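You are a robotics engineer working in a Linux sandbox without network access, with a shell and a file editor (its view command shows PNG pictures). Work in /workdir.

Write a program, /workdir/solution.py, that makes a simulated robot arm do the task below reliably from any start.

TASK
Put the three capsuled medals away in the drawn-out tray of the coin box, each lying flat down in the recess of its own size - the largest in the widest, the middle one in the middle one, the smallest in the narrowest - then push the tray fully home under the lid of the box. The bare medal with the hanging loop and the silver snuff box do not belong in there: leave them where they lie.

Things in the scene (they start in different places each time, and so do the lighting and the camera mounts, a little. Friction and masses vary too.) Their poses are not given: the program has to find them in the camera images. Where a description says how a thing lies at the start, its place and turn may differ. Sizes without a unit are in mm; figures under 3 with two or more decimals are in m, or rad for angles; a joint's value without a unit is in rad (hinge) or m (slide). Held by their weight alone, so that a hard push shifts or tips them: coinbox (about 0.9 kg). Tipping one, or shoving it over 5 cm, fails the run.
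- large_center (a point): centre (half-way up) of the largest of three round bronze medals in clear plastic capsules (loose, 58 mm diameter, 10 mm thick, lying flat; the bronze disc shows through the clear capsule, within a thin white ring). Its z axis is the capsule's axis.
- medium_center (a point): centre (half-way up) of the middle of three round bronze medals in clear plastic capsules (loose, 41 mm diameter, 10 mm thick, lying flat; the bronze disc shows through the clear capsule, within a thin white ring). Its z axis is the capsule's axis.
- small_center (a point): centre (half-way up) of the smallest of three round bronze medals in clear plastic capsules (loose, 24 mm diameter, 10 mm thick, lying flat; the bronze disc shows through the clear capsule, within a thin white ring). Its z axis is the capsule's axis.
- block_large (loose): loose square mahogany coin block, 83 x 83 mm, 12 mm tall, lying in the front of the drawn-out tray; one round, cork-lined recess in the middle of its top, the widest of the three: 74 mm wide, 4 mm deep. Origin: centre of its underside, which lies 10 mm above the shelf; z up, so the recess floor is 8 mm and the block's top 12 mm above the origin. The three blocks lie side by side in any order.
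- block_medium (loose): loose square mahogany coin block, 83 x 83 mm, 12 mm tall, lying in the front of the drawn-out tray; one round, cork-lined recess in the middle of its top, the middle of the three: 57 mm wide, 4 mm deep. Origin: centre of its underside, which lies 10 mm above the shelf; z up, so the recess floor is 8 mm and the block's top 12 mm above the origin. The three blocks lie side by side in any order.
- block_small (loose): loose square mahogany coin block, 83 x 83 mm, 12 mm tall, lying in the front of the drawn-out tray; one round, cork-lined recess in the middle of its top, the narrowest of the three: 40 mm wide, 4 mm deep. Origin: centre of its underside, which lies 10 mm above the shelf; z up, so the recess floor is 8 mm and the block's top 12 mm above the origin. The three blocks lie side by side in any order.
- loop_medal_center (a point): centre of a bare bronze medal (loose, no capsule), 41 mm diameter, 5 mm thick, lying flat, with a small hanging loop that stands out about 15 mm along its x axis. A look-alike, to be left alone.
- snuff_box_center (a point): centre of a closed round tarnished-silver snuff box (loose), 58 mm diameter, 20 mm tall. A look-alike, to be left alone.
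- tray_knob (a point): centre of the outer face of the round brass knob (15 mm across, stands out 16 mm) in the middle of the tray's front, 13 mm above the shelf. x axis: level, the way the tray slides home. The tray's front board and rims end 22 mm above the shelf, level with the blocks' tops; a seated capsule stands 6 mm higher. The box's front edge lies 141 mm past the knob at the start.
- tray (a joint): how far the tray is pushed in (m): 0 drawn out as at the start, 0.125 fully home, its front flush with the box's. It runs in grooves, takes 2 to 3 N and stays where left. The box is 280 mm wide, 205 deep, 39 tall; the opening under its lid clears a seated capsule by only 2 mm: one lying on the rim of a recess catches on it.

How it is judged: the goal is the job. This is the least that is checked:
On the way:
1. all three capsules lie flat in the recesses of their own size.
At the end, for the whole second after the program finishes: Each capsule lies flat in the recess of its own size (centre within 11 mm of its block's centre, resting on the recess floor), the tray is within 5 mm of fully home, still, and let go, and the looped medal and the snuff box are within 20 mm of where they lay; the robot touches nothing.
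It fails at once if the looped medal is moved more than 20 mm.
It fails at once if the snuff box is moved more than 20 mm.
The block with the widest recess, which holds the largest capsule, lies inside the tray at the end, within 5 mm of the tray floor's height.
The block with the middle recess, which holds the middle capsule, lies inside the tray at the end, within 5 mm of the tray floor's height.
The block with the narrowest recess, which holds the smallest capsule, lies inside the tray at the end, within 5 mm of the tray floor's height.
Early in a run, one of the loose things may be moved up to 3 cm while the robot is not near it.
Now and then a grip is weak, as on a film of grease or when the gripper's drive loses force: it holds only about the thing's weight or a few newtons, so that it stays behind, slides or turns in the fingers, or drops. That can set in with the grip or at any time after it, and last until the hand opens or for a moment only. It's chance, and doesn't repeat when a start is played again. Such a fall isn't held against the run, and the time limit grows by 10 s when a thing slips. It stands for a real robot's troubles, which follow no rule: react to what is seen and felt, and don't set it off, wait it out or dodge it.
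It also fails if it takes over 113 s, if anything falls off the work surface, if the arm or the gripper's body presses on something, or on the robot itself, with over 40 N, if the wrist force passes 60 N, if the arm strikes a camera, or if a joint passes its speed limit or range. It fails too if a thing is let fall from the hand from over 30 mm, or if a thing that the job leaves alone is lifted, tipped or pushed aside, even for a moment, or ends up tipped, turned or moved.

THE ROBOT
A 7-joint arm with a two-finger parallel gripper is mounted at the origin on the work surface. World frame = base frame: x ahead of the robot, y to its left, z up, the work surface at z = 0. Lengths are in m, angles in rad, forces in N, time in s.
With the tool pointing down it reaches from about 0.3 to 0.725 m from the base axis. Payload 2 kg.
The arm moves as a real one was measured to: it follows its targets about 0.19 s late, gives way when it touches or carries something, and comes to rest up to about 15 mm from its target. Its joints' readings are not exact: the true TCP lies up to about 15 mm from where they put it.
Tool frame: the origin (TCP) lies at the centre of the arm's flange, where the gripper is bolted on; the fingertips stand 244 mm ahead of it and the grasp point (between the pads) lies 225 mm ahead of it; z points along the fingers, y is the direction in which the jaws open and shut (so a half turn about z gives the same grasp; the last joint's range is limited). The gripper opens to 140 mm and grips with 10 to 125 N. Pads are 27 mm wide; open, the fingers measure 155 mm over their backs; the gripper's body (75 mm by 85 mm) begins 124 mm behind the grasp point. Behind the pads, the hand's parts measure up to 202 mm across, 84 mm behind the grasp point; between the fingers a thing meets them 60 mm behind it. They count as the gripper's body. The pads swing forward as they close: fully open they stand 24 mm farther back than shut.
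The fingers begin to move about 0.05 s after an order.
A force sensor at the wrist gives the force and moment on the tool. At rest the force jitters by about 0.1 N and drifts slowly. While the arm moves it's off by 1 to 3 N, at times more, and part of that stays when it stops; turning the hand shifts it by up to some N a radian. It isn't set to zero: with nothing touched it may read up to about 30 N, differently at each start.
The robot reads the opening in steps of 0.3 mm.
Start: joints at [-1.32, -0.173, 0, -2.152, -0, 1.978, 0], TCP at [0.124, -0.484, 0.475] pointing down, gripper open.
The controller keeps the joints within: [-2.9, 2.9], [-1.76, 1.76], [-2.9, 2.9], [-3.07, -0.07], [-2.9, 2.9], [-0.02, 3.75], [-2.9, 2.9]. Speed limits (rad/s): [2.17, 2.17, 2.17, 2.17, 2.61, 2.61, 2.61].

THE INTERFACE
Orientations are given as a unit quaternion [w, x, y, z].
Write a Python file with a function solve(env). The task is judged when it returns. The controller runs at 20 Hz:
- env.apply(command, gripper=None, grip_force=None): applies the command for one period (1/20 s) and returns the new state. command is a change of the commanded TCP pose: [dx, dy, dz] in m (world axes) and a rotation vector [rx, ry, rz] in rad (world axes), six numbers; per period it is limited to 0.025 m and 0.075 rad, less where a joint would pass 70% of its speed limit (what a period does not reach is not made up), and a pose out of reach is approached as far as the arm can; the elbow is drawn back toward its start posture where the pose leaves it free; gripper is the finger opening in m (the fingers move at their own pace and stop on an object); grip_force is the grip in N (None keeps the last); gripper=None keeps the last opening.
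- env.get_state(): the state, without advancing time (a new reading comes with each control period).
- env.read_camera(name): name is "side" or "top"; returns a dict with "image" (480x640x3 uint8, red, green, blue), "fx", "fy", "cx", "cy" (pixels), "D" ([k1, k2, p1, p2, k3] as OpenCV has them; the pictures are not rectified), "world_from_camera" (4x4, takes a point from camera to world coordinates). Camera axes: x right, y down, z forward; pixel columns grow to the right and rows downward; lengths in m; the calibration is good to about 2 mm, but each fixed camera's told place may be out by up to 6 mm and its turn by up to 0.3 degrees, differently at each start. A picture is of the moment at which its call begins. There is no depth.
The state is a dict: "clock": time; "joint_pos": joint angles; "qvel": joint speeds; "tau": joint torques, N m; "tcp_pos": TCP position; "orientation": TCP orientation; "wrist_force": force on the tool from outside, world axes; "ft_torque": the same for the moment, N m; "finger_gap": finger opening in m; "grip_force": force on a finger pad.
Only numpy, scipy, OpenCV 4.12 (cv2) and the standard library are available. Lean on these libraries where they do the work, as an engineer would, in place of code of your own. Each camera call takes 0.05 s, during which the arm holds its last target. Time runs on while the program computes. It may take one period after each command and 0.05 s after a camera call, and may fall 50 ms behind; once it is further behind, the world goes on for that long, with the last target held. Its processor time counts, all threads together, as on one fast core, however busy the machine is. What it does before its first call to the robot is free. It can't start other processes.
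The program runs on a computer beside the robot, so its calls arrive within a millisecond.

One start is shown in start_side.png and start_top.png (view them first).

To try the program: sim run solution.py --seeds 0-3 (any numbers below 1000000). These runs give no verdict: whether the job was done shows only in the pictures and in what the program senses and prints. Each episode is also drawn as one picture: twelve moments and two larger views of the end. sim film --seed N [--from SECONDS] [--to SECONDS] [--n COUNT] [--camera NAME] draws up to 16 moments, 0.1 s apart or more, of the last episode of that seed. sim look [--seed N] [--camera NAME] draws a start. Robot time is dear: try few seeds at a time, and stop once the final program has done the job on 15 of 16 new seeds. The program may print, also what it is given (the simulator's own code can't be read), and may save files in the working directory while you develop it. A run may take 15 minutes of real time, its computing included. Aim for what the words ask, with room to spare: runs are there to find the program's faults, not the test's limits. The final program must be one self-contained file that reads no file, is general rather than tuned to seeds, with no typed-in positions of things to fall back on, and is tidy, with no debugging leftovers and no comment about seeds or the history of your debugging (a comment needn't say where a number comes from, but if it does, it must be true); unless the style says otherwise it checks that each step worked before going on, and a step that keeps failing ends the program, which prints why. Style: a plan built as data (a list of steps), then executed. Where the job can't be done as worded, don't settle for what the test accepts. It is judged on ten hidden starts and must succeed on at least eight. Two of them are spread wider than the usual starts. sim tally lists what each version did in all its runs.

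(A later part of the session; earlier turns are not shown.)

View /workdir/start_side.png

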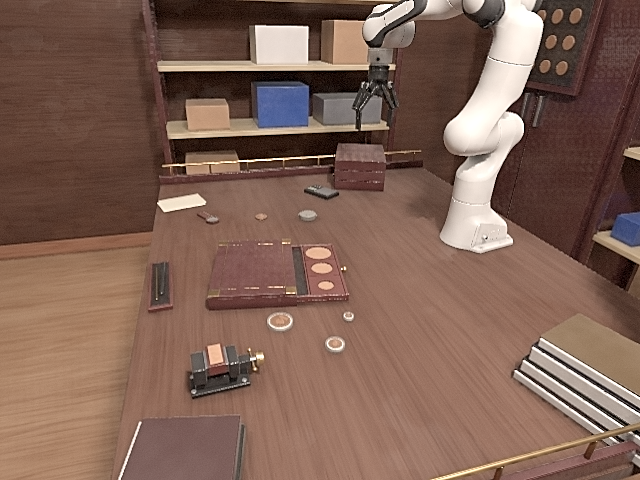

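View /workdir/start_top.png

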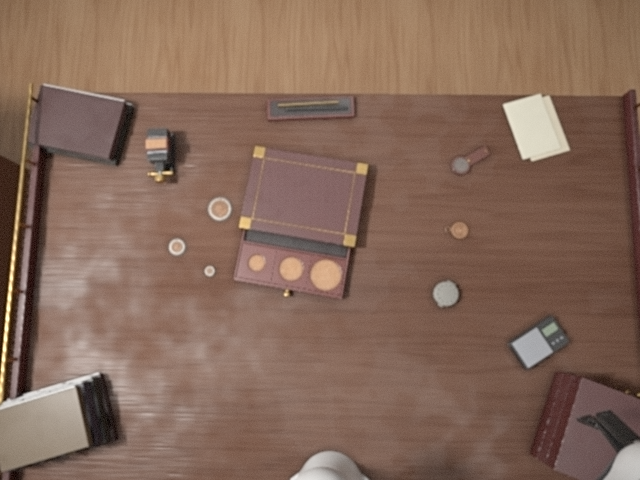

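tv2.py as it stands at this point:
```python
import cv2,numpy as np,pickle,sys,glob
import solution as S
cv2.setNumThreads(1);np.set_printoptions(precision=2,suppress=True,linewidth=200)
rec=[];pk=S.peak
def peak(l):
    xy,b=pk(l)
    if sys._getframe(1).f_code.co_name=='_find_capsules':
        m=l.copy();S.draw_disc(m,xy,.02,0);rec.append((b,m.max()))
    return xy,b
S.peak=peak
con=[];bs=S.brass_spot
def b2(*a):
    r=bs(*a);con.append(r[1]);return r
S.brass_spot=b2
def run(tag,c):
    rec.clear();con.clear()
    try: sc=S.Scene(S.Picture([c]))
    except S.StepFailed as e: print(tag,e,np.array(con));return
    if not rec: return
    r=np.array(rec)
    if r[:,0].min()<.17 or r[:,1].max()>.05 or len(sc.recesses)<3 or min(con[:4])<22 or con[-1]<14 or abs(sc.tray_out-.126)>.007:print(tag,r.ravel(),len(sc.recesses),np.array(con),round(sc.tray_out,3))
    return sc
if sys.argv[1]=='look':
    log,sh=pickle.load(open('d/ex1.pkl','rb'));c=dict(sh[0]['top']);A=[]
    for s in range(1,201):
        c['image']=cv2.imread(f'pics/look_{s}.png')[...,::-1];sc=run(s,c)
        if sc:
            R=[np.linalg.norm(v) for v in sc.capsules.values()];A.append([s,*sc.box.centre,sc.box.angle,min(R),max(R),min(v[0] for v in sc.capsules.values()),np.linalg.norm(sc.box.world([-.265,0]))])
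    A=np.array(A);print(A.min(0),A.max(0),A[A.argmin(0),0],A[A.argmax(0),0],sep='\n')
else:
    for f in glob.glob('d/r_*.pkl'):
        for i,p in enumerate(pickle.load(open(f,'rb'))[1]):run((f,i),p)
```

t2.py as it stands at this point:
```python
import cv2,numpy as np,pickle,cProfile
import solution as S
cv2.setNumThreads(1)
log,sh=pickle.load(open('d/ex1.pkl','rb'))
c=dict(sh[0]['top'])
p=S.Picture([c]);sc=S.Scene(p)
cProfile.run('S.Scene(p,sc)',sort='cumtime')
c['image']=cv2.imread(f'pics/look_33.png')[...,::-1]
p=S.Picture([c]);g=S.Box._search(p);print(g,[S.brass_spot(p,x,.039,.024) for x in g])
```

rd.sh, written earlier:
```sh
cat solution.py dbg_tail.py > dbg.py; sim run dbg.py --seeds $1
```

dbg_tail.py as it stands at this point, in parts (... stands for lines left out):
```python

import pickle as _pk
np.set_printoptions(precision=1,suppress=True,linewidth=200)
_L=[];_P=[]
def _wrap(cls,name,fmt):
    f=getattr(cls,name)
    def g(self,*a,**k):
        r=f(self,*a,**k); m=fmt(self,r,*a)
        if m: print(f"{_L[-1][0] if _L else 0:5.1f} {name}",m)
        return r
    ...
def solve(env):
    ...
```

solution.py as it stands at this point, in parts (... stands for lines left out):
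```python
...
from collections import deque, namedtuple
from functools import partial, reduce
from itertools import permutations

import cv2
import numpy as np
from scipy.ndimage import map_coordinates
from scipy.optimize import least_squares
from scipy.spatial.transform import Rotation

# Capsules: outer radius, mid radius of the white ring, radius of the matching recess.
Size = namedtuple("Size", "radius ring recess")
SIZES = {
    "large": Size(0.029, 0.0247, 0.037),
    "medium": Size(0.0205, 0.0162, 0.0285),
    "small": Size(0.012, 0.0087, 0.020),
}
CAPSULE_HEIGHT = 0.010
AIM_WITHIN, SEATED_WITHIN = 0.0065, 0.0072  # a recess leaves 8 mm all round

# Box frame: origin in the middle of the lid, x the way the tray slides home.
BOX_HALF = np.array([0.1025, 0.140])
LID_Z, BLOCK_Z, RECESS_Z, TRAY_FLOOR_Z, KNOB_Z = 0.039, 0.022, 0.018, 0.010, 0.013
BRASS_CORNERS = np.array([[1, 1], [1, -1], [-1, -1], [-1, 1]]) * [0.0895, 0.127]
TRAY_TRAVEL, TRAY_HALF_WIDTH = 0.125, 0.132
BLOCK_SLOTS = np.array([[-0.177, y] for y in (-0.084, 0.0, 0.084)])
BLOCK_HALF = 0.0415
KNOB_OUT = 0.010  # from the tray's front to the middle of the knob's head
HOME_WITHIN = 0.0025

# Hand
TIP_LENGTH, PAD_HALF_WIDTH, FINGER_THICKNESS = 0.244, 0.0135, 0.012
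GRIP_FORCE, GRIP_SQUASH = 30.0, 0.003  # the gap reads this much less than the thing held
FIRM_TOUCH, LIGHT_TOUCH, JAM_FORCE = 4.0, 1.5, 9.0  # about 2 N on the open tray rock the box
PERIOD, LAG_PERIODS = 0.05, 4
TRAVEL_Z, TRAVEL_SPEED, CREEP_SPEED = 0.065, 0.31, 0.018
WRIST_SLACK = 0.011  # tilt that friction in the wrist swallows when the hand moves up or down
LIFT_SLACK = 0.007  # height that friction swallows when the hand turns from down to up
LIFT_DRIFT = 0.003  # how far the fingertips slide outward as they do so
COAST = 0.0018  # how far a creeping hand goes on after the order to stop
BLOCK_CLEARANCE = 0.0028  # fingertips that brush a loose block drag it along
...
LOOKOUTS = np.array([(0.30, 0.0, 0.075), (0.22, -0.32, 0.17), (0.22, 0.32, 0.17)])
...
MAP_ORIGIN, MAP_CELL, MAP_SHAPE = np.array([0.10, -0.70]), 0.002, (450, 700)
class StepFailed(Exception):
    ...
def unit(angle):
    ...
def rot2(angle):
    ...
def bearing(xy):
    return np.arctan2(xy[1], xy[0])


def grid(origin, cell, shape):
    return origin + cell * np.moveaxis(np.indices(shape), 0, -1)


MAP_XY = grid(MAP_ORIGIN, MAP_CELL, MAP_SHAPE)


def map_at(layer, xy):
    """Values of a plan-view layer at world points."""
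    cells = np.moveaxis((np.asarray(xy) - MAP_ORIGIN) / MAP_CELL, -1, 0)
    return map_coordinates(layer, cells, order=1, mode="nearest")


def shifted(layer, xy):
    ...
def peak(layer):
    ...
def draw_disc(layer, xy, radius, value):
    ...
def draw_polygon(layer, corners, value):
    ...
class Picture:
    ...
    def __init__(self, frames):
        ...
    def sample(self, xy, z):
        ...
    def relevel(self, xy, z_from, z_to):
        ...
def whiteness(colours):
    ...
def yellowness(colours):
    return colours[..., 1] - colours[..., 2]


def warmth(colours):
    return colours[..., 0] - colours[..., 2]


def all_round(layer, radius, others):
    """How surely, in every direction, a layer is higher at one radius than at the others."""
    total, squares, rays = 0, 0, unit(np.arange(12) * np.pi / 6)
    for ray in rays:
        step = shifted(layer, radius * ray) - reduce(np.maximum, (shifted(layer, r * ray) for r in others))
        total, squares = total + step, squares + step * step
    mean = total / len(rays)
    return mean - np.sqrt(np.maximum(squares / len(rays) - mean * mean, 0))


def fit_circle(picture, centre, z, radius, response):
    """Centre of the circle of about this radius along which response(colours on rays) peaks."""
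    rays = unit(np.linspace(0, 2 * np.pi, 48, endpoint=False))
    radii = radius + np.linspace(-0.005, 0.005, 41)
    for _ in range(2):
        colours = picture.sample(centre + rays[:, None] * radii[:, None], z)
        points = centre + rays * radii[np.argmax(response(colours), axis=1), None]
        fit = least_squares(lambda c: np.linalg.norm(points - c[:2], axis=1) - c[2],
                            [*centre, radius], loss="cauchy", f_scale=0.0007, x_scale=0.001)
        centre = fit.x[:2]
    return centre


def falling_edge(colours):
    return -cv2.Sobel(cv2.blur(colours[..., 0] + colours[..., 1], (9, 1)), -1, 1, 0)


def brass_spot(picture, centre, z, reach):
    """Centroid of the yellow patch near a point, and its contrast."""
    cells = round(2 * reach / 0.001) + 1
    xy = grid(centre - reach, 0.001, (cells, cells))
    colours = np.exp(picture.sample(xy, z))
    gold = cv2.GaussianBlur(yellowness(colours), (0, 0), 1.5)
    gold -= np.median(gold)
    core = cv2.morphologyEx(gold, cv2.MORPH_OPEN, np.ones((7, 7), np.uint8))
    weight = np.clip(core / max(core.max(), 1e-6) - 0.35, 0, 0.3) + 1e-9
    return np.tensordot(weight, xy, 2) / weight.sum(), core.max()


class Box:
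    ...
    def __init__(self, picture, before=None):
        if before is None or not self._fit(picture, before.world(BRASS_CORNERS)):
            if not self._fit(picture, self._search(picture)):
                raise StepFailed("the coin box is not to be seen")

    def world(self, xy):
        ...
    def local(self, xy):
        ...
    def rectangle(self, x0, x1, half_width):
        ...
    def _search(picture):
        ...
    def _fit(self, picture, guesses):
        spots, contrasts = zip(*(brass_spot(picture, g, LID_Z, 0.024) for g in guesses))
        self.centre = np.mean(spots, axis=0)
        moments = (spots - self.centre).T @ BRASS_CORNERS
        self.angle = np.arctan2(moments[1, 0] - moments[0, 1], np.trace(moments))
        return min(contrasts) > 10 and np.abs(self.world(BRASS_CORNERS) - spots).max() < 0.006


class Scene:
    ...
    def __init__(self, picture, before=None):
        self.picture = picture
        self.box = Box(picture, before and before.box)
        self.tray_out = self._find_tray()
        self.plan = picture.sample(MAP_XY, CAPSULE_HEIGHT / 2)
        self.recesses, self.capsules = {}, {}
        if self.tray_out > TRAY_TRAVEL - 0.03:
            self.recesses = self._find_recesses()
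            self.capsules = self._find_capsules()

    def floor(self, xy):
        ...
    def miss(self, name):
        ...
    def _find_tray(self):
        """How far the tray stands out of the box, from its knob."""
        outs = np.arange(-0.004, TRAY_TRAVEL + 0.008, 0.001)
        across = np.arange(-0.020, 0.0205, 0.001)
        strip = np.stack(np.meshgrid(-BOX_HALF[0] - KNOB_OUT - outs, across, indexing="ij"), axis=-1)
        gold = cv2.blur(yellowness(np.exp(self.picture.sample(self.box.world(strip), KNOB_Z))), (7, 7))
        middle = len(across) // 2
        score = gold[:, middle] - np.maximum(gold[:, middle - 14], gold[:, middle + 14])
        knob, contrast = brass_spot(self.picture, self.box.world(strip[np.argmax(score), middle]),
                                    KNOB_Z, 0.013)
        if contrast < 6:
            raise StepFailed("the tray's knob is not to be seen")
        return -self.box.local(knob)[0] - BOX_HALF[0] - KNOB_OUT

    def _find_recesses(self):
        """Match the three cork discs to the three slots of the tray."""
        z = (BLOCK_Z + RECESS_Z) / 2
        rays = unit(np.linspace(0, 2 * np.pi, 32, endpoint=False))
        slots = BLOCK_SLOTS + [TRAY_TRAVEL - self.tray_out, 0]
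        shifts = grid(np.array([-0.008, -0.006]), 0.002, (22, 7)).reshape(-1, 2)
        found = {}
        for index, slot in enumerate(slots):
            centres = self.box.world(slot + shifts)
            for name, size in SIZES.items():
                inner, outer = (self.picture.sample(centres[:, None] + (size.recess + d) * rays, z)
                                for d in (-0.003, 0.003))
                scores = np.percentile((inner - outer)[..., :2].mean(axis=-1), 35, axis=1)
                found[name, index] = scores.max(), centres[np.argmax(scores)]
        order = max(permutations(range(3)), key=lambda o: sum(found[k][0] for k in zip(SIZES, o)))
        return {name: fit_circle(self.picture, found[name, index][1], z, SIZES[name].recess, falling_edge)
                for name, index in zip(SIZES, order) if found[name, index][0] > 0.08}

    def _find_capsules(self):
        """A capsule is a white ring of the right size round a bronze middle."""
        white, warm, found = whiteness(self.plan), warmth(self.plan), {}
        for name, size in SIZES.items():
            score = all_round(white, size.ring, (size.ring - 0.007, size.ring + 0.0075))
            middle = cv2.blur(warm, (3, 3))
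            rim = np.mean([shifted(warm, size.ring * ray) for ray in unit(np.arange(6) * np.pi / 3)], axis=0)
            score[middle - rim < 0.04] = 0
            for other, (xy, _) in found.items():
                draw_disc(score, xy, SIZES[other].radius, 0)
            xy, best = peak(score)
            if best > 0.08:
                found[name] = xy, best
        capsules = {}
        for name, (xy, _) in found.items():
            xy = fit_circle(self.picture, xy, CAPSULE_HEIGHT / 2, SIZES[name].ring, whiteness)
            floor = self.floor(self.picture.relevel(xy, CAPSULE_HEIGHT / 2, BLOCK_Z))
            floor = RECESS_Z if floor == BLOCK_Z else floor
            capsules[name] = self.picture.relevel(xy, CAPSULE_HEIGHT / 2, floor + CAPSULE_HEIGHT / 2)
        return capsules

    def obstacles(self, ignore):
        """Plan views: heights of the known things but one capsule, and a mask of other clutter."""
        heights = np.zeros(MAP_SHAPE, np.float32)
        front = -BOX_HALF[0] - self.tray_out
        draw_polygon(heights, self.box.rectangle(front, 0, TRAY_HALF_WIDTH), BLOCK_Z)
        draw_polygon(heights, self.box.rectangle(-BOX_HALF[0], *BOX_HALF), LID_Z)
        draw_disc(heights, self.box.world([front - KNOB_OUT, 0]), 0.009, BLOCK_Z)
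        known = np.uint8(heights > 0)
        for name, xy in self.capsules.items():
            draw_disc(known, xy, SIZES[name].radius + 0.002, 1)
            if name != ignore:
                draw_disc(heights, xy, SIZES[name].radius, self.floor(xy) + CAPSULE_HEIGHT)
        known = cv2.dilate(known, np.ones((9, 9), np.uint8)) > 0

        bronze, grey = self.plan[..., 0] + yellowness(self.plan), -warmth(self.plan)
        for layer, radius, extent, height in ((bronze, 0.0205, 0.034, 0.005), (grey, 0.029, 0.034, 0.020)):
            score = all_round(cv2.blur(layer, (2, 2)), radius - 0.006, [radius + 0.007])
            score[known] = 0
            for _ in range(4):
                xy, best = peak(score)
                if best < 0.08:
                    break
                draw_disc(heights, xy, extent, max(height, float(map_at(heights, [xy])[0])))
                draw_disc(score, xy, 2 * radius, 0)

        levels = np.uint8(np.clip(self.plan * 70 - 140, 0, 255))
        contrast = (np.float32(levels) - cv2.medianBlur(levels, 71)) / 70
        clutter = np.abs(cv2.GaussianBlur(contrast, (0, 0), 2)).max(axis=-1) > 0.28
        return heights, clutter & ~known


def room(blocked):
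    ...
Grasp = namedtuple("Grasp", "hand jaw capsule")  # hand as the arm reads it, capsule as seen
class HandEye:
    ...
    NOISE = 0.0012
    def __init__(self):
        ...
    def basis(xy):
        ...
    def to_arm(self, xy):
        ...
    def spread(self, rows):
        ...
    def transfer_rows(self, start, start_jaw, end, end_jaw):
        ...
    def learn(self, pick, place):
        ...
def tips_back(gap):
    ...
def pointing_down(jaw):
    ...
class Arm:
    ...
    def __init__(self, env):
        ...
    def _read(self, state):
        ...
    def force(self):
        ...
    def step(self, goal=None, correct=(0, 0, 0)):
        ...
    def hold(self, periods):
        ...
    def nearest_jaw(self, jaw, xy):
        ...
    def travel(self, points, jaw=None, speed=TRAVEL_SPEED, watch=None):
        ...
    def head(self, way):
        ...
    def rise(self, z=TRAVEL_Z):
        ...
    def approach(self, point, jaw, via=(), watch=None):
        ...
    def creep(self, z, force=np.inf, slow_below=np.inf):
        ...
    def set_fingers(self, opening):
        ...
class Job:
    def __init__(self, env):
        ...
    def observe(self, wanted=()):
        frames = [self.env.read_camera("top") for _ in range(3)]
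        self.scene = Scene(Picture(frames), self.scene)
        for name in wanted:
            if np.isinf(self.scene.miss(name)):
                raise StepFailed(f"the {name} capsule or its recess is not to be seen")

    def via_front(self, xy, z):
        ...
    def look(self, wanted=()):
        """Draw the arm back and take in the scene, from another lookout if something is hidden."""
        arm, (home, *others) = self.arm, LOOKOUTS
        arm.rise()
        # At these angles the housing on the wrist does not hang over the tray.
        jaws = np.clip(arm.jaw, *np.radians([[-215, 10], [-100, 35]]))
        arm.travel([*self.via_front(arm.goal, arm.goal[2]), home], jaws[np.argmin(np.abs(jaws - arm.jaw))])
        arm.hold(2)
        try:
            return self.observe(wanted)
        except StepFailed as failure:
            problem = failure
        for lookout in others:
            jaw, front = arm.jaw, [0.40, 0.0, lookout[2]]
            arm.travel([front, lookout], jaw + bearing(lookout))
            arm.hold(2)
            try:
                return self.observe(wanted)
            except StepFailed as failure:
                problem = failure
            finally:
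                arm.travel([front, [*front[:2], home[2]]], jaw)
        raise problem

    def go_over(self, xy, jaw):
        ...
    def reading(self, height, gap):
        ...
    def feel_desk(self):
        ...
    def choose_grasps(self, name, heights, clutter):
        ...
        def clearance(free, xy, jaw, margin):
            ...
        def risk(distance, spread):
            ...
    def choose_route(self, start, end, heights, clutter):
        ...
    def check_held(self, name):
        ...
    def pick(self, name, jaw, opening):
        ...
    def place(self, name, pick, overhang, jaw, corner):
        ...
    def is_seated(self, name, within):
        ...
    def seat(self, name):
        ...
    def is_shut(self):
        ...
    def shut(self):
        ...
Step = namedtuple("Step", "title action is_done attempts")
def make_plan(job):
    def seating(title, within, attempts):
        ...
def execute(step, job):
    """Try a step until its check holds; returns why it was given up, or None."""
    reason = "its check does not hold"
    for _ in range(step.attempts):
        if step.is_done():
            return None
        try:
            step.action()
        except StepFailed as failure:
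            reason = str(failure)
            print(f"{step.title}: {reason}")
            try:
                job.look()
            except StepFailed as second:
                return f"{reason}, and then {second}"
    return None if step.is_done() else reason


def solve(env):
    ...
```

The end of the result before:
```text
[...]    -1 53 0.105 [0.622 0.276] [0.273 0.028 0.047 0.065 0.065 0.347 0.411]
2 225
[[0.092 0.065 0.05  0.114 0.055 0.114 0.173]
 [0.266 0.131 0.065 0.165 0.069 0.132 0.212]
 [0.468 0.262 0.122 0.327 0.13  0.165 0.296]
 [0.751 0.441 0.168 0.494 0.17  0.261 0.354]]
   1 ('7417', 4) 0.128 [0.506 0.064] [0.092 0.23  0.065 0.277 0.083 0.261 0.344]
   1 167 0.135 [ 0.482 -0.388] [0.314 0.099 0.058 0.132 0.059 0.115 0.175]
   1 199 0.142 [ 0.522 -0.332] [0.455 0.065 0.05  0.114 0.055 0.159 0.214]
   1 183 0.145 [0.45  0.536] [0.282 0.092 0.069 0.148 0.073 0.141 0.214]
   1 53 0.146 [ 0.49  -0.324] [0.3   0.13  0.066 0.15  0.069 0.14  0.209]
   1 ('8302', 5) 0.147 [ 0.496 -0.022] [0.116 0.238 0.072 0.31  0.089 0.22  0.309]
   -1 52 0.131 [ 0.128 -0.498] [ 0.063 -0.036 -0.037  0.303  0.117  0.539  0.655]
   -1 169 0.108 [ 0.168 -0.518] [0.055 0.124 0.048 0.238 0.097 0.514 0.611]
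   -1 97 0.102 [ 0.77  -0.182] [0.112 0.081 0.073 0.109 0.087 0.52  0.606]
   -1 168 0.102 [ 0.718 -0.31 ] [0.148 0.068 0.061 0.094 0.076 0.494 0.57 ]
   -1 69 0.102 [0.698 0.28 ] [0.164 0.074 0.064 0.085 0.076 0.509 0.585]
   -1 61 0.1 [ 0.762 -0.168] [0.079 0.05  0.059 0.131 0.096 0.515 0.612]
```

```bash
cd /workdir; python3 - <<'E'
s=open('solution.py').read()
def rep(a,b):
    global s
    assert s.count(a)==1,a
    s=s.replace(a,b)
a=s.index('# Capsules: outer');b=s.index('CAPSULE_HEIGHT =')
s=s[:a]+'''# Capsules: outer radius, mid radius of the white ring, radius of the matching recess, and the
# least score that counts as a sighting (highest for the size of the bare medal).
Size = namedtuple("Size", "radius ring recess least_score")
SIZES = {
    "large": Size(0.029, 0.0247, 0.037, 0.075),
    "medium": Size(0.0205, 0.0162, 0.0285, 0.115),
    "small": Size(0.012, 0.0087, 0.020, 0.075),
}
'''+s[b:]
a=s.index('def all_round');b=s.index('def fit_circle')
s=s[:a]+'''def ring_mean(layer, radius):
    rays = unit(np.arange(8) * np.pi / 4)
    return sum(shifted(layer, radius * ray) for ray in rays) / len(rays)


def all_round(layer, inner, outer):
    """How surely, in every direction, a layer is higher at the inner radius than at the outer."""
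    total, squares, rays = 0, 0, unit(np.arange(12) * np.pi / 6)
    for ray in rays:
        step = shifted(layer, inner * ray) - shifted(layer, outer * ray)
        total, squares = total + step, squares + step * step
    mean = total / len(rays)
    return mean - np.sqrt(np.maximum(squares / len(rays) - mean * mean, 0))


'''+s[b:]
rep("radius - 0.006, [radius + 0.007])","radius - 0.006, radius + 0.007)")
a=s.index('        white, warm, found =');b=s.index('    def obstacles')
s=s[:a]+'''        white, warm, z = whiteness(self.plan), warmth(self.plan), CAPSULE_HEIGHT / 2
        searched, capsules = np.float32(WITHIN_REACH), {}
        for name, size in SIZES.items():
            inside, rim_warmth = max(size.ring - 0.009, 0.002), ring_mean(warm, size.ring)
            signs = (all_round(white, size.ring, size.ring + 0.0075),
                     ring_mean(white, size.ring) - ring_mean(white, inside),
                     ring_mean(warm, inside) - rim_warmth)
            score = np.cbrt(np.prod(np.maximum(signs, 0), axis=0))
            xy, best = peak(score * searched * np.clip((0.40 - rim_warmth) / 0.15, 0, 1))
            if best < size.least_score:
                continue
            draw_disc(searched, xy, size.radius, 0)
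            xy = fit_circle(self.picture, xy, z, size.ring, whiteness)
            floor = self.floor(self.picture.relevel(xy, z, BLOCK_Z))
            capsules[name] = self.picture.relevel(xy, z, z + (RECESS_Z if floor == BLOCK_Z else floor))
        return capsules

'''+s[b:]
rep("MAP_XY = grid(MAP_ORIGIN, MAP_CELL, MAP_SHAPE)\n","MAP_XY = grid(MAP_ORIGIN, MAP_CELL, MAP_SHAPE)\nWITHIN_REACH = np.linalg.norm(MAP_XY, axis=-1) < 0.80\n")
rep("def brass_spot(picture, centre, z, reach):\n    \"\"\"Centroid of the yellow patch near a point, and its contrast.","def brass_spot(picture, centre, z, reach, least_width):\n    \"\"\"Centroid and contrast of the yellow patch near a point, without lines under a width in mm.")
rep("np.ones((7, 7), np.uint8))\n    weight","np.ones((least_width, least_width), np.uint8))\n    weight")
rep("LID_Z, 0.024)","LID_Z, 0.024, 7)");rep("KNOB_Z, 0.013)","KNOB_Z, 0.013, 3)");rep("contrast < 6","contrast < 5")
rep("min(contrasts) > 10","min(contrasts) > 7")
open('solution.py','w').write(s)
E
sed -i 's/if r\[:,0\].min()<.17.*:print/if (r[:,0]<[.17,.2,.135]).any() or (r[:,1]>[.06,.09,.06]).any() or len(sc.recesses)<3 or min(con[:4])<18 or con[-1]<12 or abs(sc.tray_out-.126)>.009:print/' tv2.py; python3 tv2.py look & python3 tv2.py runs; wait; python3 t2.py 2>&1 | head -1
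```

```text
('d/r_9405.pkl', 1) [0.41 0.03 0.37 0.04 0.3  0.05] 3 [35.27 39.06 43.13 35.55 10.42] 0.124
('d/r_9405.pkl', 2) [0.42 0.02 0.37 0.04 0.29 0.03] 3 [35.69 39.02 42.14 35.96 10.19] 0.124
('d/r_9405.pkl', 3) [0.29 0.05 0.37 0.04 0.3  0.03] 3 [35.36 39.05 42.48 35.68 10.29] 0.124
('d/r_9405.pkl', 5) [0.29 0.05 0.35 0.04 0.29 0.02] 3 [35.62 39.51 41.61 35.53 10.54] 0.125
('d/r_9778.pkl', 2) [0.31 0.03 0.46 0.05 0.23 0.08] 3 [39.1  37.64 35.77 39.5  24.41] 0.125
('d/r_9778.pkl', 3) [0.32 0.04 0.3  0.05 0.23 0.06] 3 [39.08 37.21 35.81 39.52 24.67] 0.125
('d/r_9778.pkl', 4) [0.32 0.04 0.3  0.05 0.17 0.08] 3 [39.54 37.16 36.01 39.55 24.96] 0.125
('d/r_7417.pkl', 4) [0.23 0.01 0.26 0.04 0.12 0.03] 3 [38.2  38.59 38.45 40.2  19.94] 0.122
2 [0.36 0.01 0.48 0.03 0.23 0.08] 3 [39.73 36.98 36.83 39.79 24.81] 0.125
11 [0.41 0.01 0.39 0.09 0.3  0.02] 3 [42.27 39.25 39.59 42.88 20.09] 0.124
13 [0.28 0.03 0.4  0.1  0.29 0.03] 3 [37.08 33.94 38.82 41.89 22.65] 0.127
24 [0.46 0.04 0.33 0.01 0.32 0.08] 3 [36.28 34.21 34.44 39.33 20.88] 0.126
48 [0.4  0.02 0.31 0.04 0.24 0.11] 3 [32.39 32.72 33.06 31.43 20.55] 0.129
74 [0.28 0.01 0.33 0.09 0.28 0.02] 3 [48.17 38.93 39.84 46.71 22.11] 0.13
76 the coin box is not to be seen [41.2  38.09 40.8  43.63]
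77 [0.38 0.11 0.42 0.05 0.15 0.02] 3 [40.31 40.52 38.46 45.88 21.42] 0.125
114 [0.43 0.01 0.37 0.04 0.33 0.06] 3 [36.59 37.94 35.09 32.33 19.4 ] 0.133
132 [0.15 0.01 0.34 0.11 0.29 0.02] 3 [47.85 37.87 40.28 50.1  20.45] 0.127
136 [0.36 0.02 0.38 0.1  0.28 0.02] 3 [35.31 34.05 38.51 39.81 15.96] 0.132
151 [0.25 0.03 0.44 0.02 0.18 0.06] 3 [39.72 41.07 37.69 42.   21.84] 0.124
156 [0.44 0.03 0.29 0.1  0.29 0.04] 3 [44.52 43.79 51.29 47.46 23.6 ] 0.124
157 [0.34 0.06 0.39 0.03 0.21 0.03] 3 [39.1  36.84 39.59 41.   24.79] 0.126
159 [0.38 0.02 0.43 0.04 0.29 0.07] 3 [38.48 53.79 46.83 39.77 19.28] 0.124
191 [0.39 0.03 0.35 0.1  0.24 0.03] 3 [30.71 35.13 39.86 36.53 19.43] 0.13
193 [0.32 0.02 0.26 0.07 0.13 0.04] 3 [38.77 50.29 49.67 40.59 20.08] 0.124
[ 1.    0.61 -0.18 -0.72  0.4   0.55  0.3   0.39]
[200.     0.79   0.15   0.55   0.67   0.75   0.56   0.55]
[  1. 135. 193. 193. 176.  11. 161.  74.]
[200. 101. 154. 115. 186.  42. 163. 101.]
         31947 function calls (31879 primitive calls) in 0.163 seconds
```

```bash
cd /workdir; sed -i 's/0.0285, 0.115/0.0285, 0.13/' solution.py; bash rd.sh 193,132,42,167 2>&1 | grep -v "creep felt False"
```

```text
seed 193: ran (62.71 s, 1.01 s of it while the program computed)
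  peaks (forces smoothed over 0.04 s; joint_speed as a share of its limit): {'wrist_N': 9.41, 'joint_speed': 0.49}
  printed:
      0.0 __init__ out 124.4 box [ 620.8 -175.5] l:[595.8 348.1] m:[ 466.5 -305.2] s:[ 430.7 -398. ]
      5.8 creep felt True z 2.1 vs -30.0 trim [-1.6 -0.8 -3.6] xyerr [-0.1 -0.2]
      7.6 __init__ out 124.5 box [ 620.8 -175.5] l:[595.8 348. ] m:[ 453.5 -297.1] s:[ 430.8 -398. ]
      7.6 choose_grasps large jaws [ -90. -180.] open 110
     12.0 creep felt True z -10.0 vs -31.3 trim [ 3.4  7.4 -3.1] xyerr [1.1 0.9]
     13.3 pick gap 55.6 overhang 2.7 err [1.8 1.1 2.4]
     19.8 __init__ out 124.4 box [ 620.8 -175.5] l:[-5.9 -8.5] m:[ 453.5 -297.1] s:[ 430.7 -398.2]
     19.8 learn off [-6.2 -2.6] resid [0.1 0.2] handerr [-6.2 -9.5]
     19.8 choose_grasps large jaws [-172.5 -172.5] open 80
     23.1 pick gap 55.3 overhang 5.9 err [ 0.4  0.1 -2. ]
     27.6 __init__ out 124.4 box [ 620.8 -175.5] l:[-0.  -0.3] m:[ 453.5 -297.2] s:[ 430.7 -398.1]
     27.6 learn off [-5.8 -2. ] resid [ 0.5  0.4 -0.4  0.3] handerr [-5.3 -2.8]
     27.6 choose_grasps medium jaws [-202.5 -195. ] open 75
     32.0 creep felt True z -2.2 vs -23.3 trim [ 5.9 -1.9 -1.8] xyerr [ 0.9 -0.2]
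     32.9 pick gap 38.6 overhang 2.1 err [ 5.4 -2.3  1.9]
     38.3 __init__ out 124.4 box [ 620.8 -175.5] l:[ 0.  -0.4] m:[-3.1  0.6] s:[ 430.7 -398.1]
     38.3 learn off [-6.1  0.1] resid [-0.   0.6 -0.7  0.3  0.6  0.4] handerr [-7.5 -2.8]
     38.3 choose_grasps small jaws [-202.5 -187.5] open 64
     43.1 creep felt True z -0.4 vs -21.6 trim [ 4.5 -4.8 -3.2] xyerr [ 1.4 -0.4]
     43.9 pick gap 21.2 overhang 1.1 err [ 5.1 -3.4  1. ]
     50.7 __init__ out 124.4 box [ 620.8 -175.5] l:[ 0.1 -0.4] m:[-3.1  0.3] s:[-0.9  0.2]
     50.7 learn off [-7.3  1.5] resid [-0.2  0.6 -0.6  0.3  0.4  0.5  0.3 -0.1] handerr [-7.8  0.1]
     61.3 __init__ out -0.5 box [ 625.2 -178.8] 
    The three capsules are seated and the tray is home.
    key 4022
seed 132: ran (57.58 s, 0.73 s of it while the program computed)
  peaks (forces smoothed over 0.04 s; joint_speed as a share of its limit): {'wrist_N': 10.06, 'joint_speed': 0.54}
  printed:
      0.0 __init__ out 125.0 box [691.5 130.9] l:[463.6 373.9] m:[456.2 244.7] s:[ 604.4 -391.1]
      5.0 creep felt True z 2.2 vs -30.0 trim [-1.6 -0.5 -3.5] xyerr [-0.5 -0.7]
      7.0 __init__ out 124.8 box [691.5 130.6] l:[439.1 375.6] m:[456.2 244.7] s:[ 604.3 -390.9]
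      7.0 choose_grasps large jaws [-127.5 -217.5] open 110
     11.3 creep felt True z -9.9 vs -31.1 trim [ 3.4  4.5 -2.9] xyerr [ 0.7 -2. ]
     12.7 pick gap 55.3 overhang 3.4 err [2.2 1.8 3.1]
     18.8 __init__ out 124.7 box [691.5 130.6] l:[-1.6  1.4] m:[456.3 244.7] s:[ 604.3 -390.9]
     18.8 learn off [-1.7  2.6] resid [ 0.1 -0.1] handerr [-3.3  0.7]
     18.8 choose_grasps medium jaws [-157.5 -202.5] open 81
     23.4 creep felt True z -3.4 vs -24.2 trim [ 3.5  4.9 -4.8] xyerr [0.4 0.2]
     24.6 pick gap 38.2 overhang 4.6 err [4.  1.8 3.9]
     30.8 __init__ out 124.7 box [691.5 130.6] l:[-1.5  1.2] m:[1.  2.9] s:[ 604.3 -390.9]
     30.8 learn off [-1.7  3. ] resid [ 0.1  0.3  0.1 -1.2] handerr [-0.8  5.4]
     30.8 choose_grasps small jaws [-202.5 -202.5] open 64
     36.1 creep felt True z 0.2 vs -21.4 trim [ 3.8 -6.6 -6.7] xyerr [ 1.7 -1.3]
     37.2 pick gap 21.2 overhang 3.4 err [ 4.8 -3.3  3.1]
     44.8 __init__ out 124.8 box [691.5 130.6] l:[-1.8  1. ] m:[1.1 2.8] s:[-1.7 -4. ]
     44.8 learn off [-3.1  0.9] resid [-0.4 -0.3 -0.3 -0.1  0.9  0.9] handerr [-5.  -1.4]
     56.1 __init__ out 0.6 box [694.6 133. ] 
    The three capsules are seated and the tray is home.
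    key 8576
seed 42: stopped at 113.01 s: out of time (113.01 s, 2.35 s of it while the program computed)
  peaks (forces smoothed over 0.04 s; joint_speed as a share of its limit): {'wrist_N': 7.76, 'joint_speed': 0.55}
  printed:
      0.0 __init__ out 125.5 box [726.7 -81.9] l:[667.7 267.1] m:[ 614.6 -363.5] s:[ 509.5 -279.8]
      6.0 creep felt True z 2.2 vs -30.0 trim [-2.1  1.5 -3.4] xyerr [ 0.1 -1.5]
      8.1 __init__ out 125.5 box [726.8 -81.9] l:[667.8 267.1] m:[ 587.9 -355.5] s:[ 509.6 -279.8]
      8.1 choose_grasps large jaws [-157.5 -247.5] open 110
     12.8 creep felt True z -8.9 vs -31.1 trim [ 4.5  6.6 -7.4] xyerr [1.7 0.2]
     14.3 pick gap 55.3 overhang 3.4 err [1.8 0.8 2.6]
     21.9 __init__ out 125.6 box [726.8 -81.9] l:[-6.2  4.4] m:[ 587.9 -355.6] s:[ 509.5 -279.8]
     21.9 learn off [-2.4  3.9] resid [0.1 0.1] handerr [-6.5  2.3]
     21.9 choose_grasps large jaws [-247.5 -247.5] open 80
     26.1 pick gap 55.0 overhang 6.5 err [ 2.5 -0.5 -1.6]
     31.4 __init__ out 125.5 box [726.8 -81.9] l:[ 4.9 -1.8] m:[ 588.  -355.6] s:[ 509.6 -279.8]
     31.4 learn off [-2.4  3.6] resid [ 0.4  0.1 -0.3 -1.8] handerr [-2.6  3.2]
     31.4 choose_grasps medium jaws [-225.  -217.5] open 87
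     36.5 creep felt True z -3.3 vs -25.4 trim [ 4.2 -6.9 -6.1] xyerr [ 1.6 -0.7]
     37.8 pick gap 38.2 overhang 3.8 err [ 4.2 -2.5  3.3]
     43.6 __init__ out 125.4 box [726.8 -81.9] l:[ 5.2 -1.9] m:[-6.  -2.3] s:[ 509.5 -279.8]
     43.6 choose_grasps small jaws [-247.5 -225. ] open 52
     48.3 creep felt True z 1.0 vs -19.9 trim [ 6.1 -2.5 -3.8] xyerr [ 1.7 -0.8]
     49.0 pick gap 21.2 overhang 1.2 err [ 5.4 -1.9  1. ]
     56.0 __init__ out 125.4 box [726.8 -81.9] l:[ 542.1 -145.3] m:[545.6 -62.5] s:[557.9  22.3]
     56.0 choose_grasps small jaws [-217.5 -232.5] open 52
     60.6 pick gap 20.9 overhang 5.9 err [ 3.  -0.1 -1.8]
     63.9 creep felt True z 34.4 vs 28.0 trim [ 4.   1.9 -0.4] xyerr [-3.8  0.3]
     66.2 __init__ out 125.4 box [726.8 -81.9] l:[ 4.6 -1.9]
     68.6 __init__ out 125.3 box [726.8 -81.9] l:[ 4.8 -2.6]
     72.8 __init__ out 125.5 box [726.8 -81.9] l:[ 4.8 -1.4]
    seat the small capsule: the small capsule or its recess is not to be seen
     75.8 __init__ out 125.4 box [726.8 -81.9] l:[ 5.1 -1.8]
     76.4 __init__ out 125.4 box [726.8 -81.9] l:[ 4.8 -1.9]
     78.8 __init__ out 125.4 box [726.8 -81.9] l:[ 5. -2.]
     83.0 __init__ out 125.4 box [726.8 -81.9] l:[ 4.7 -1.4]
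    seat the small capsule: the small capsule or its recess is not to be seen
     86.1 __init__ out 125.5 box [726.8 -81.9] l:[ 4.9 -2.1]
     86.7 __init__ out 125.5 box [726.8 -81.9] l:[ 4.8 -1.9]
     89.1 __init__ out 125.4 box [726.8 -81.9] l:[ 4.9 -2. ]
     93.3 __init__ out 125.4 box [726.8 -81.9] l:[ 4.6 -1.3]
    seat the small capsule: the small capsule or its recess is not to be seen
     96.4 __init__ out 125.4 box [726.8 -81.9] l:[ 5.1 -1.9]
     96.9 __init__ out 125.4 box [726.7 -81.9] l:[ 5.1 -1.9]
     99.4 __init__ out 125.3 box [726.8 -81.9] l:[ 4.6 -1.5]
    103.5 __init__ out 125.4 box [726.8 -81.9] l:[ 4.8 -2.2]
    seat the small capsule: the small capsule or its recess is not to be seen
    106.6 __init__ out 125.4 box [726.8 -81.9] l:[ 5.  -1.9]
    107.2 __init__ out 125.4 box [726.8 -81.9] l:[ 4.8 -1.6]
    109.6 __init__ out 125.4 box [726.8 -81.9] l:[ 5.1 -1.3]
    key 9235
seed 167: ran (93.19 s, 2.19 s of it while the program computed)
  peaks (forces smoothed over 0.04 s; joint_speed as a share of its limit): {'wrist_N': 9.28, 'joint_speed': 0.52}
  printed:
      0.0 __init__ out 124.8 box [711.7  99.2] l:[ 514.2 -179.8] m:[590.4 261.7] s:[ 504.8 -390.1]
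      5.0 creep felt True z 2.0 vs -30.0 trim [-0.5 -1.2 -3.4] xyerr [ 0.2 -0.1]
      6.8 __init__ out 125.5 box [711.7  99.2] l:[ 514.2 -179.9] m:[590.4 261.6] s:[ 515.9 -380.1]
      6.8 choose_grasps large jaws [-142.5  -60. ] open 110
     11.2 creep felt True z -9.9 vs -31.3 trim [ 3.8 -4.8 -2.5] xyerr [ 1.9 -0.8]
     12.5 pick gap 55.3 overhang 3.0 err [ 1.8 -1.1  2.6]
     19.4 __init__ out 125.6 box [711.7  99.2] l:[1.2 2. ] m:[590.5 261.5] s:[ 515.9 -380.2]
     19.4 learn off [-1.8  1.3] resid [-0.1 -0.1] handerr [0.2 2.5]
     19.4 choose_grasps medium jaws [-157.5 -202.5] open 87
     23.6 creep felt True z -3.9 vs -25.6 trim [ 5.3  5.  -2.7] xyerr [ 1.8 -0.5]
     24.7 pick gap 38.2 overhang 3.9 err [4.5 2.1 3. ]
     30.3 __init__ out 125.5 box [711.7  99.2] l:[518.  129.2] m:[538.6  48.2] s:[ 515.8 -380.1]
     30.3 choose_grasps medium jaws [-75.  -67.5] open 57
     35.2 pick gap 37.9 overhang 6.7 err [ 1.8  0.4 -1.6]
     38.3 creep felt True z 34.8 vs 27.6 trim [ 3.3 -1.1  0.3] xyerr [-4.2 -2.1]
     40.6 __init__ out 125.5 box [711.7  99.2] l:[0.2 0.6] s:[ 515.9 -380.2]
     43.0 __init__ out 125.5 box [711.7  99.2] l:[-0.1  0.2] s:[ 515.9 -380.2]
     47.2 __init__ out 125.7 box [711.7  99.2] l:[-0.2  0.7] s:[ 516.  -380.2]
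    seat the medium capsule: the medium capsule or its recess is not to be seen
     50.3 __init__ out 125.5 box [711.7  99.2] l:[-0.3  0.3] s:[ 515.9 -380.1]
     50.9 __init__ out 124.8 box [711.7  99.2] l:[-0.9  0.3] s:[ 515.9 -379.6]
     53.3 __init__ out 125.5 box [711.7  99.2] l:[-0.3  0.2] s:[ 515.9 -380.1]
     57.5 __init__ out 125.7 box [711.7  99.2] l:[0.3 0.9] s:[ 515.9 -380.2]
    seat the medium capsule: the medium capsule or its recess is not to be seen
     60.7 __init__ out 125.5 box [711.7  99.2] l:[-0.3  0.7] s:[ 515.9 -380.1]
     61.3 __init__ out 124.8 box [711.7  99.2] l:[-0.5 -0.1] s:[ 515.9 -379.6]
     63.7 __init__ out 125.5 box [711.7  99.2] l:[-0.3  0.3] s:[ 515.8 -380.2]
     67.9 __init__ out 125.8 box [711.7  99.2] l:[-0.1  0.8] s:[ 515.9 -380.1]
    seat the medium capsule: the medium capsule or its recess is not to be seen
     70.9 __init__ out 125.6 box [711.7  99.2] l:[0.2 0.8] s:[ 515.9 -380.1]
     71.5 __init__ out 124.8 box [711.7  99.2] l:[-0.5  0.3] s:[ 515.9 -379.6]
     74.0 __init__ out 125.4 box [711.7  99.2] l:[-0.4  0.5] s:[ 515.8 -380.2]
     78.2 __init__ out 125.7 box [711.8  99.2] l:[0.  0.5] s:[ 515.9 -380.1]
    seat the medium capsule: the medium capsule or its recess is not to be seen
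     81.3 __init__ out 125.5 box [711.8  99.2] l:[-0.3  0. ] s:[ 516.  -380.2]
     81.9 __init__ out 124.8 box [711.7  99.2] l:[-0.4  0.1] s:[ 515.8 -379.6]
     84.4 __init__ out 125.5 box [711.7  99.2] l:[-0.3  0.4] s:[ 515.9 -380.2]
     88.6 __init__ out 125.7 box [711.7  99.2] l:[0.2 0.4] s:[ 515.8 -380.2]
    seat the medium capsule: the medium capsule or its recess is not to be seen
     91.6 __init__ out 125.5 box [711.7  99.2] l:[0.1 0.9] s:[ 515.9 -380. ]
    Stopped, could not seat the medium capsule: the medium capsule or its recess is not to be seen
    key 4022
seed 42 drawn, picture: /workdir/pics/film_12_42.png
seed 132 drawn, picture: /workdir/pics/film_12_132.png
seed 167 drawn, picture: /workdir/pics/film_12_167.png
seed 193 drawn, picture: /workdir/pics/film_12_193.png
4 run
```

```bash
cd /workdir; python3 - <<'E'
import pickle,numpy as np,cv2,solution as S
np.set_printoptions(precision=1,suppress=True)
L,P=pickle.load(open('d/r_9235.pkl','rb'))
for p in P[1:7]:
    sc=S.Scene(S.Picture([p]));print({n:sc.box.local(v)*1e3 for n,v in sc.recesses.items()})
cv2.imwrite('m0.png',np.vstack([np.hstack([cv2.resize(p['image'][190:300,290:440,::-1],None,fx=4,fy=4,interpolation=cv2.INTER_CUBIC) for p in P[4:7]]),np.hstack([cv2.resize(p['image'][...,::-1],(600,450)) for p in P[6:9]])]))
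E
```

View /workdir/m0.png

```text
{'large': array([-179.6,  -83.9]), 'medium': array([-178.7,    0.4]), 'small': array([-179.2,   84.7])}
{'large': array([-177.4,  -85.2]), 'medium': array([-178.5,    0.3]), 'small': array([-178.7,   84.3])}
{'large': array([-181. ,  -83.7]), 'medium': array([-178.8,    0.6]), 'small': array([-178.8,   84.6])}
{'large': array([-180.5,  -83.9]), 'medium': array([-176.3,    0.7]), 'small': array([-178.9,   84.6])}
{'medium': array([-174.2,  -85.5]), 'small': array([-181.9,   -3. ])}
{'large': array([-180.6,  -83.5]), 'medium': array([-177.8,    0.6]), 'small': array([-178.9,   84.5])}
```

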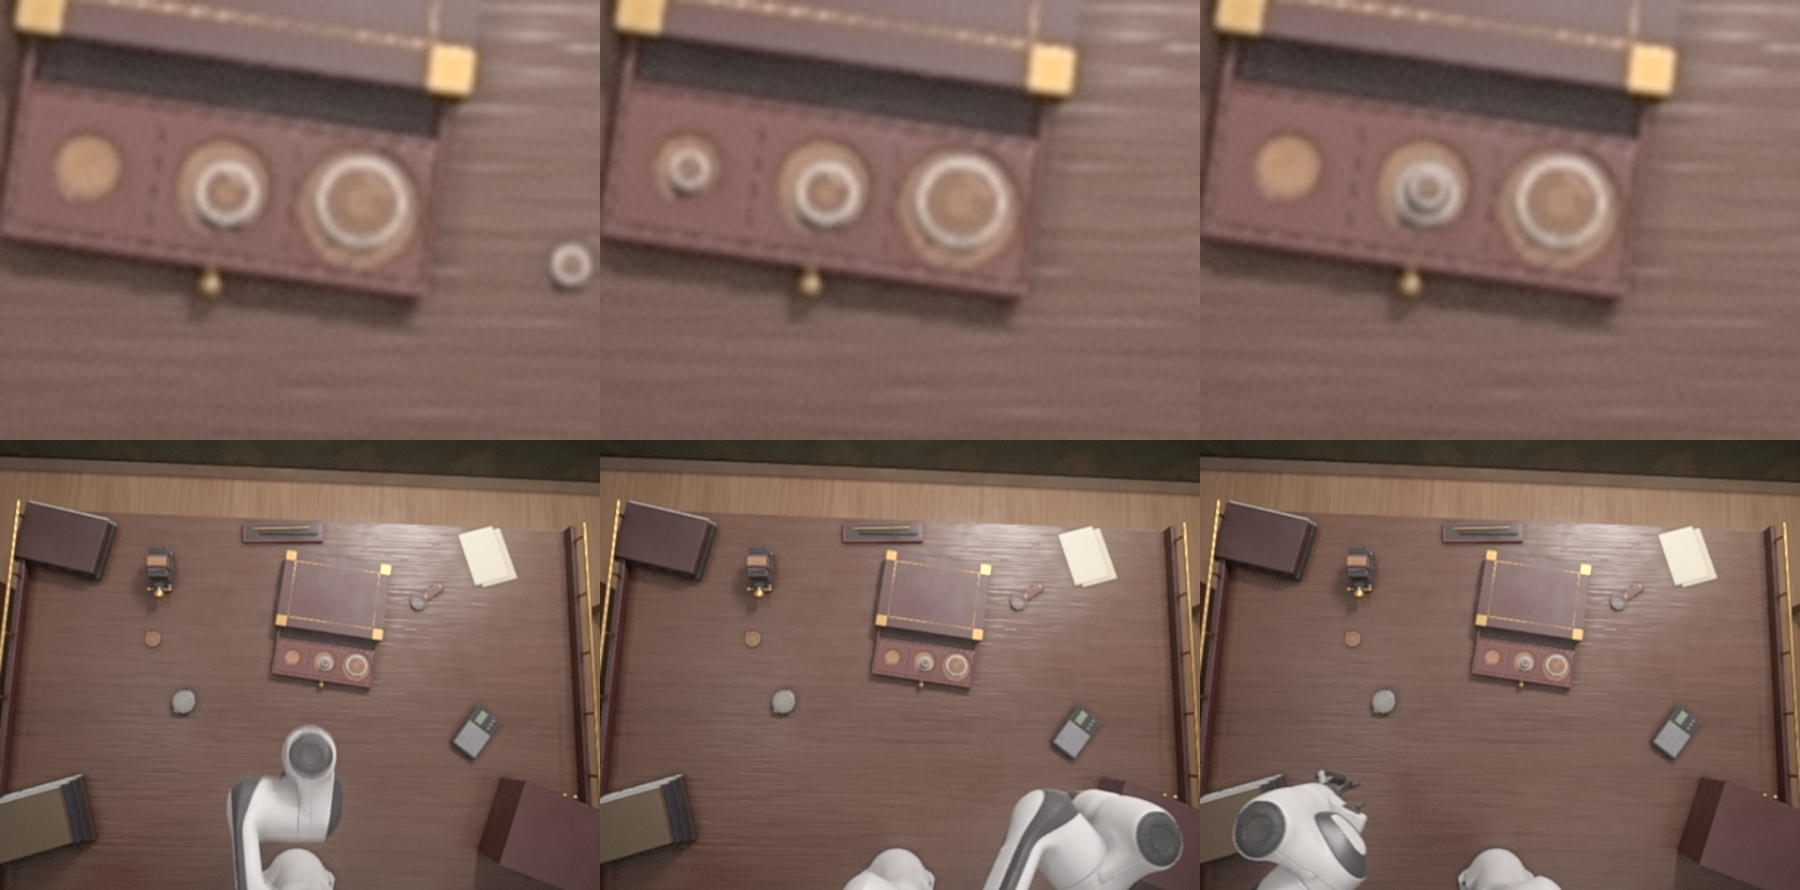

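```bash
cd /workdir; python3 - <<'E'
s=open('solution.py').read()
def rep(a,b):
    global s
    assert s.count(a)==1,a
    s=s.replace(a,b)
a=s.index('def fit_circle');b=s.index('def falling_edge')
s=s[:a]+'''def fit_circle(picture, centre, z, radius, response, hidden=()):
    """Centre of the circle along which response(colours on rays) peaks, clear of hidden discs."""
    rays = unit(np.linspace(0, 2 * np.pi, 48, endpoint=False))
    radii = radius + np.linspace(-0.004, 0.004, 33)
    for _ in range(3):
        xy = centre + rays[:, None] * radii[:, None]
        clear = np.ones(xy.shape[:2], bool)
        for middle, extent in hidden:
            clear &= np.linalg.norm(xy - middle, axis=-1) > extent
        best = np.argmax(np.where(clear, response(picture.sample(xy, z)), -np.inf), axis=1)
        points = xy[np.arange(len(rays)), best][clear[:, len(radii) // 2 - 6]]
        if len(points) < len(rays) // 4:
            break
        centre = least_squares(lambda c: np.linalg.norm(points - c, axis=1) - radius, centre,
                               loss="cauchy", f_scale=0.001, x_scale=0.001, ftol=1e-3).x
    return centre


'''+s[b:]
rep('''        self.recesses, self.capsules = {}, {}
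''','''        self.recesses, self.capsules = {}, {}
        self.slots = before and before.slots
''')
rep('''            self.recesses = self._find_recesses()
            self.capsules = self._find_capsules()
''','''            self.capsules = self._find_capsules()
            self.recesses = self._find_recesses()
''')
rep('''        """Match the three cork discs to the three slots of the tray."""''','''        """Find the cork discs. Which lies in which slot is settled while the tray is still empty."""''')
a=s.index('        order = max(perm');b=s.index('    def _find_capsules')
s=s[:a]+'''        if self.slots is None:
            self.slots = max(permutations(range(3)), key=lambda o: sum(found[k][0] for k in zip(SIZES, o)))
        hidden = [(xy, SIZES[name].radius + 0.003) for name, xy in self.capsules.items()]
        recesses = {}
        for name, index in zip(SIZES, self.slots):
            score, centre = found[name, index]
            if score > 0.04:
                radius = SIZES[name].recess - CORK_INSET
                recesses[name] = fit_circle(self.picture, centre, z, radius, falling_edge, hidden)
        return recesses

'''+s[b:]
rep("BLOCK_HALF = 0.0415\n","BLOCK_HALF = 0.0415\nCORK_INSET = 0.0006  # the cork looks this much smaller than its recess\n")
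rep("0.0065, 0.0072  #","0.006, 0.0068  #")
rep('''    reason = "its check does not hold"
    for _ in range(step.attempts):
        if step.is_done():
            return None
        try:
            step.action()
        except StepFailed as failure:
            reason = str(failure)
            print(f"{step.title}: {reason}")
''','''    reason = "its check does not hold"
    for _ in range(step.attempts):
        if step.is_done():
            return None
        try:
            step.action()
            reason = "its check does not hold"
        except StepFailed as failure:
            if isinstance(failure, NotSeen) and str(failure) == reason:
                return reason
            reason = str(failure)
            print(f"{step.title}: {reason}")
''')
rep('''def unit(''','''class NotSeen(StepFailed):
    """Something was not found in the picture."""


def unit(''')
rep('StepFailed("the coin box','NotSeen("the coin box');rep('StepFailed("the tray\'s knob','NotSeen("the tray\'s knob');rep('StepFailed(f"the {name} capsule or','NotSeen(f"the {name} capsule or')
s=s.replace('''observe(wanted)
        except StepFailed''','''observe(wanted)
        except NotSeen''').replace('''observe(wanted)
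            except StepFailed''','''observe(wanted)
            except NotSeen''')
open('solution.py','w').write(s)
E
cat > tv5.py <<'E'
import pickle,numpy as np,glob,solution as S
np.set_printoptions(precision=1,suppress=True,linewidth=200)
for f in sorted(glob.glob('d/r_*.pkl')):
    P=pickle.load(open(f,'rb'))[1];sc=None;print(f)
    for p in P[:7]:
        sc=S.Scene(S.Picture([p]),sc)
        if p is P[0]:r0=sc.recesses
        if sc.recesses:print('  ',' '.join(f"{n[0]} d{(v-r0[n])*1e3} miss {min(sc.miss(n),.099)*1e3:.1f} |" for n,v in sc.recesses.items()))
E
python3 tv5.py; sed -i "s/^_L=\[\];_P=\[\]/_L=[];_P=[];_S=[]/; s/k=f\"{abs.*;print/k=f\"{int(_P[0]['image'].sum())%100000}\";print/" dbg_tail.py
```

```text
d/r_2808.pkl
   l d[0. 0.] miss 99.0 | m d[0. 0.] miss 99.0 | s d[0. 0.] miss 99.0 |
   l d[-0.1 -0.2] miss 99.0 | m d[-0.1 -0. ] miss 99.0 | s d[0.1 0.1] miss 99.0 |
   l d[-0.2  0. ] miss 5.8 | m d[-0.   0.1] miss 99.0 | s d[ 0.1 -0.2] miss 99.0 |
   l d[-1.1 -1.4] miss 4.8 | m d[0.1 0. ] miss 99.0 | s d[ 0.2 -0. ] miss 99.0 |
   l d[-0.6 -0.8] miss 4.0 | m d[-0.1  0.1] miss 4.5 | s d[0.2 0. ] miss 99.0 |
   l d[-1.1 -1. ] miss 4.5 | m d[-0.4 -0.2] miss 4.8 | s d[-0.8 -1.3] miss 3.3 |
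d/r_4022.pkl
   l d[0. 0.] miss 99.0 | m d[0. 0.] miss 99.0 | s d[0. 0.] miss 99.0 |
   l d[-0.2 -0.3] miss 99.0 | m d[0.1 0.1] miss 99.0 | s d[ 0.1 -0.1] miss 99.0 |
   l d[-0.1 -0.3] miss 2.3 | m d[-0.2 -0. ] miss 99.0 | s d[-0.1 -0.3] miss 99.0 |
   l d[ 0.  -0.6] miss 2.5 | m d[-0.2  0.2] miss 2.8 | s d[ 0.  -0.3] miss 99.0 |
   l d[-0.6 -0.8] miss 2.4 | m d[ 0.2 -0.1] miss 99.0 | s d[0.1 0.1] miss 99.0 |
   l d[-0.4 -0.5] miss 2.0 | m d[0.2 0.1] miss 99.0 | s d[0.1 0. ] miss 99.0 |
   l d[-0.1 -1.2] miss 2.6 | m d[-0.1 -0.1] miss 99.0 | s d[0.  0.2] miss 99.0 |
d/r_7417.pkl
   l d[0. 0.] miss 99.0 | m d[0. 0.] miss 99.0 | s d[0. 0.] miss 99.0 |
   l d[ 1.1 -0.2] miss 21.5 | m d[0.3 0.1] miss 99.0 | s d[0.6 0.3] miss 99.0 |
   l d[ 2.7 -3.1] miss 2.1 | m d[-0.  -1.9] miss 99.0 | s d[-0.3 -0.1] miss 99.0 |
   l d[ 2.7 -3. ] miss 1.9 | m d[ 0.2 -1.6] miss 1.3 | s d[-0.5  0. ] miss 99.0 |
   l d[ 6.5 -1.9] miss 1.9 | m d[ 4.2 -0.6] miss 1.8 | s d[6.1 1.2] miss 1.8 |
d/r_8302.pkl
   l d[0. 0.] miss 99.0 | m d[0. 0.] miss 99.0 | s d[0. 0.] miss 99.0 |
   l d[-0.1  0.1] miss 99.0 | m d[ 0. -0.] miss 99.0 | s d[ 0.  -0.1] miss 99.0 |
   l d[ 0.5 -0.2] miss 7.9 | m d[-0.2  0.1] miss 99.0 | s d[0.3 0. ] miss 99.0 |
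   l d[-0.5  0.1] miss 2.2 | m d[-0.1 -0. ] miss 99.0 | s d[ 0.2 -0.1] miss 99.0 |
   l d[-0.4  0.1] miss 2.1 | m d[-0.1  0. ] miss 1.0 | s d[ 0.2 -0.2] miss 99.0 |
   l d[-0.3  0.2] miss 2.0 | m d[-0.1  0.2] miss 1.0 | s d[0.4 0.2] miss 1.0 |
d/r_8576.pkl
   l d[0. 0.] miss 99.0 | m d[0. 0.] miss 99.0 | s d[0. 0.] miss 99.0 |
   l d[-0.  -0.1] miss 99.0 | m d[-0.3 -0. ] miss 99.0 | s d[-0.1  0. ] miss 99.0 |
   l d[-0.3 -0.3] miss 2.2 | m d[-0.3 -0. ] miss 99.0 | s d[ 0.1 -0.1] miss 99.0 |
   l d[-0.3 -0.2] miss 2.1 | m d[-0.3 -0.1] miss 2.9 | s d[0.1 0. ] miss 99.0 |
   l d[-0. -0.] miss 2.1 | m d[-0.4 -0.1] miss 3.0 | s d[-0.1 -0.2] miss 3.6 |
d/r_9235.pkl
   l d[0. 0.] miss 99.0 | m d[0. 0.] miss 99.0 | s d[0. 0.] miss 99.0 |
   l d[-0.1 -0.1] miss 99.0 | m d[0.2 0.1] miss 99.0 | s d[ 0.1 -0.1] miss 99.0 |
   l d[ 0.2 -0.3] miss 5.7 | m d[0.3 0.2] miss 99.0 | s d[ 0.2 -0.4] miss 99.0 |
   l d[-1.1  0.4] miss 4.8 | m d[0.2 0.3] miss 99.0 | s d[ 0.3 -0.3] miss 99.0 |
   l d[-1.8  0.7] miss 5.5 | m d[0.2 0.2] miss 4.2 | s d[ 0.2 -0.2] miss 99.0 |
   l d[-0.7  0.1] miss 4.3 | m d[-0.2 -0.1] miss 3.7 | s d[ 0.5 -0.2] miss 1.9 |
   l d[-1.2  0.5] miss 4.9 | m d[0.4 0.6] miss 99.0 | s d[ 0.2 -0.4] miss 99.0 |
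d/r_9405.pkl
   l d[0. 0.] miss 99.0 | m d[0. 0.] miss 99.0 | s d[0. 0.] miss 99.0 |
   l d[-0.3  0.1] miss 99.0 | m d[ 0.6 -0.2] miss 99.0 | s d[-0.   0.1] miss 99.0 |
   l d[-0.2  0.1] miss 99.0 | m d[ 0.2 -0. ] miss 99.0 | s d[0.2 0. ] miss 99.0 |
   l d[0.4 0. ] miss 3.5 | m d[ 0.1 -0.2] miss 99.0 | s d[ 0.2 -0.2] miss 99.0 |
   l d[-0.4  0.1] miss 2.7 | m d[-0.3 -0.3] miss 3.7 | s d[ 0.1 -0.4] miss 99.0 |
   l d[-0.2  0.2] miss 2.9 | m d[-0.4 -0.7] miss 3.4 | s d[0.7 0.2] miss 3.2 |
d/r_9778.pkl
   l d[0. 0.] miss 99.0 | m d[0. 0.] miss 99.0 | s d[0. 0.] miss 99.0 |
   l d[-0.1 -0.3] miss 99.0 | m d[0.1 0.1] miss 99.0 | s d[-0.1  0. ] miss 99.0 |
   l d[-0.1 -0.8] miss 5.1 | m d[ 0.1 -0.1] miss 99.0 | s d[0.1 0.2] miss 99.0 |
   l d[-0.4 -0.6] miss 4.9 | m d[-0.1  0.3] miss 4.4 | s d[0.  0.3] miss 99.0 |
   l d[-0.  -0.9] miss 5.3 | m d[-0.3  0.3] miss 4.5 | s d[ 0.  -0.1] miss 4.9 |
```

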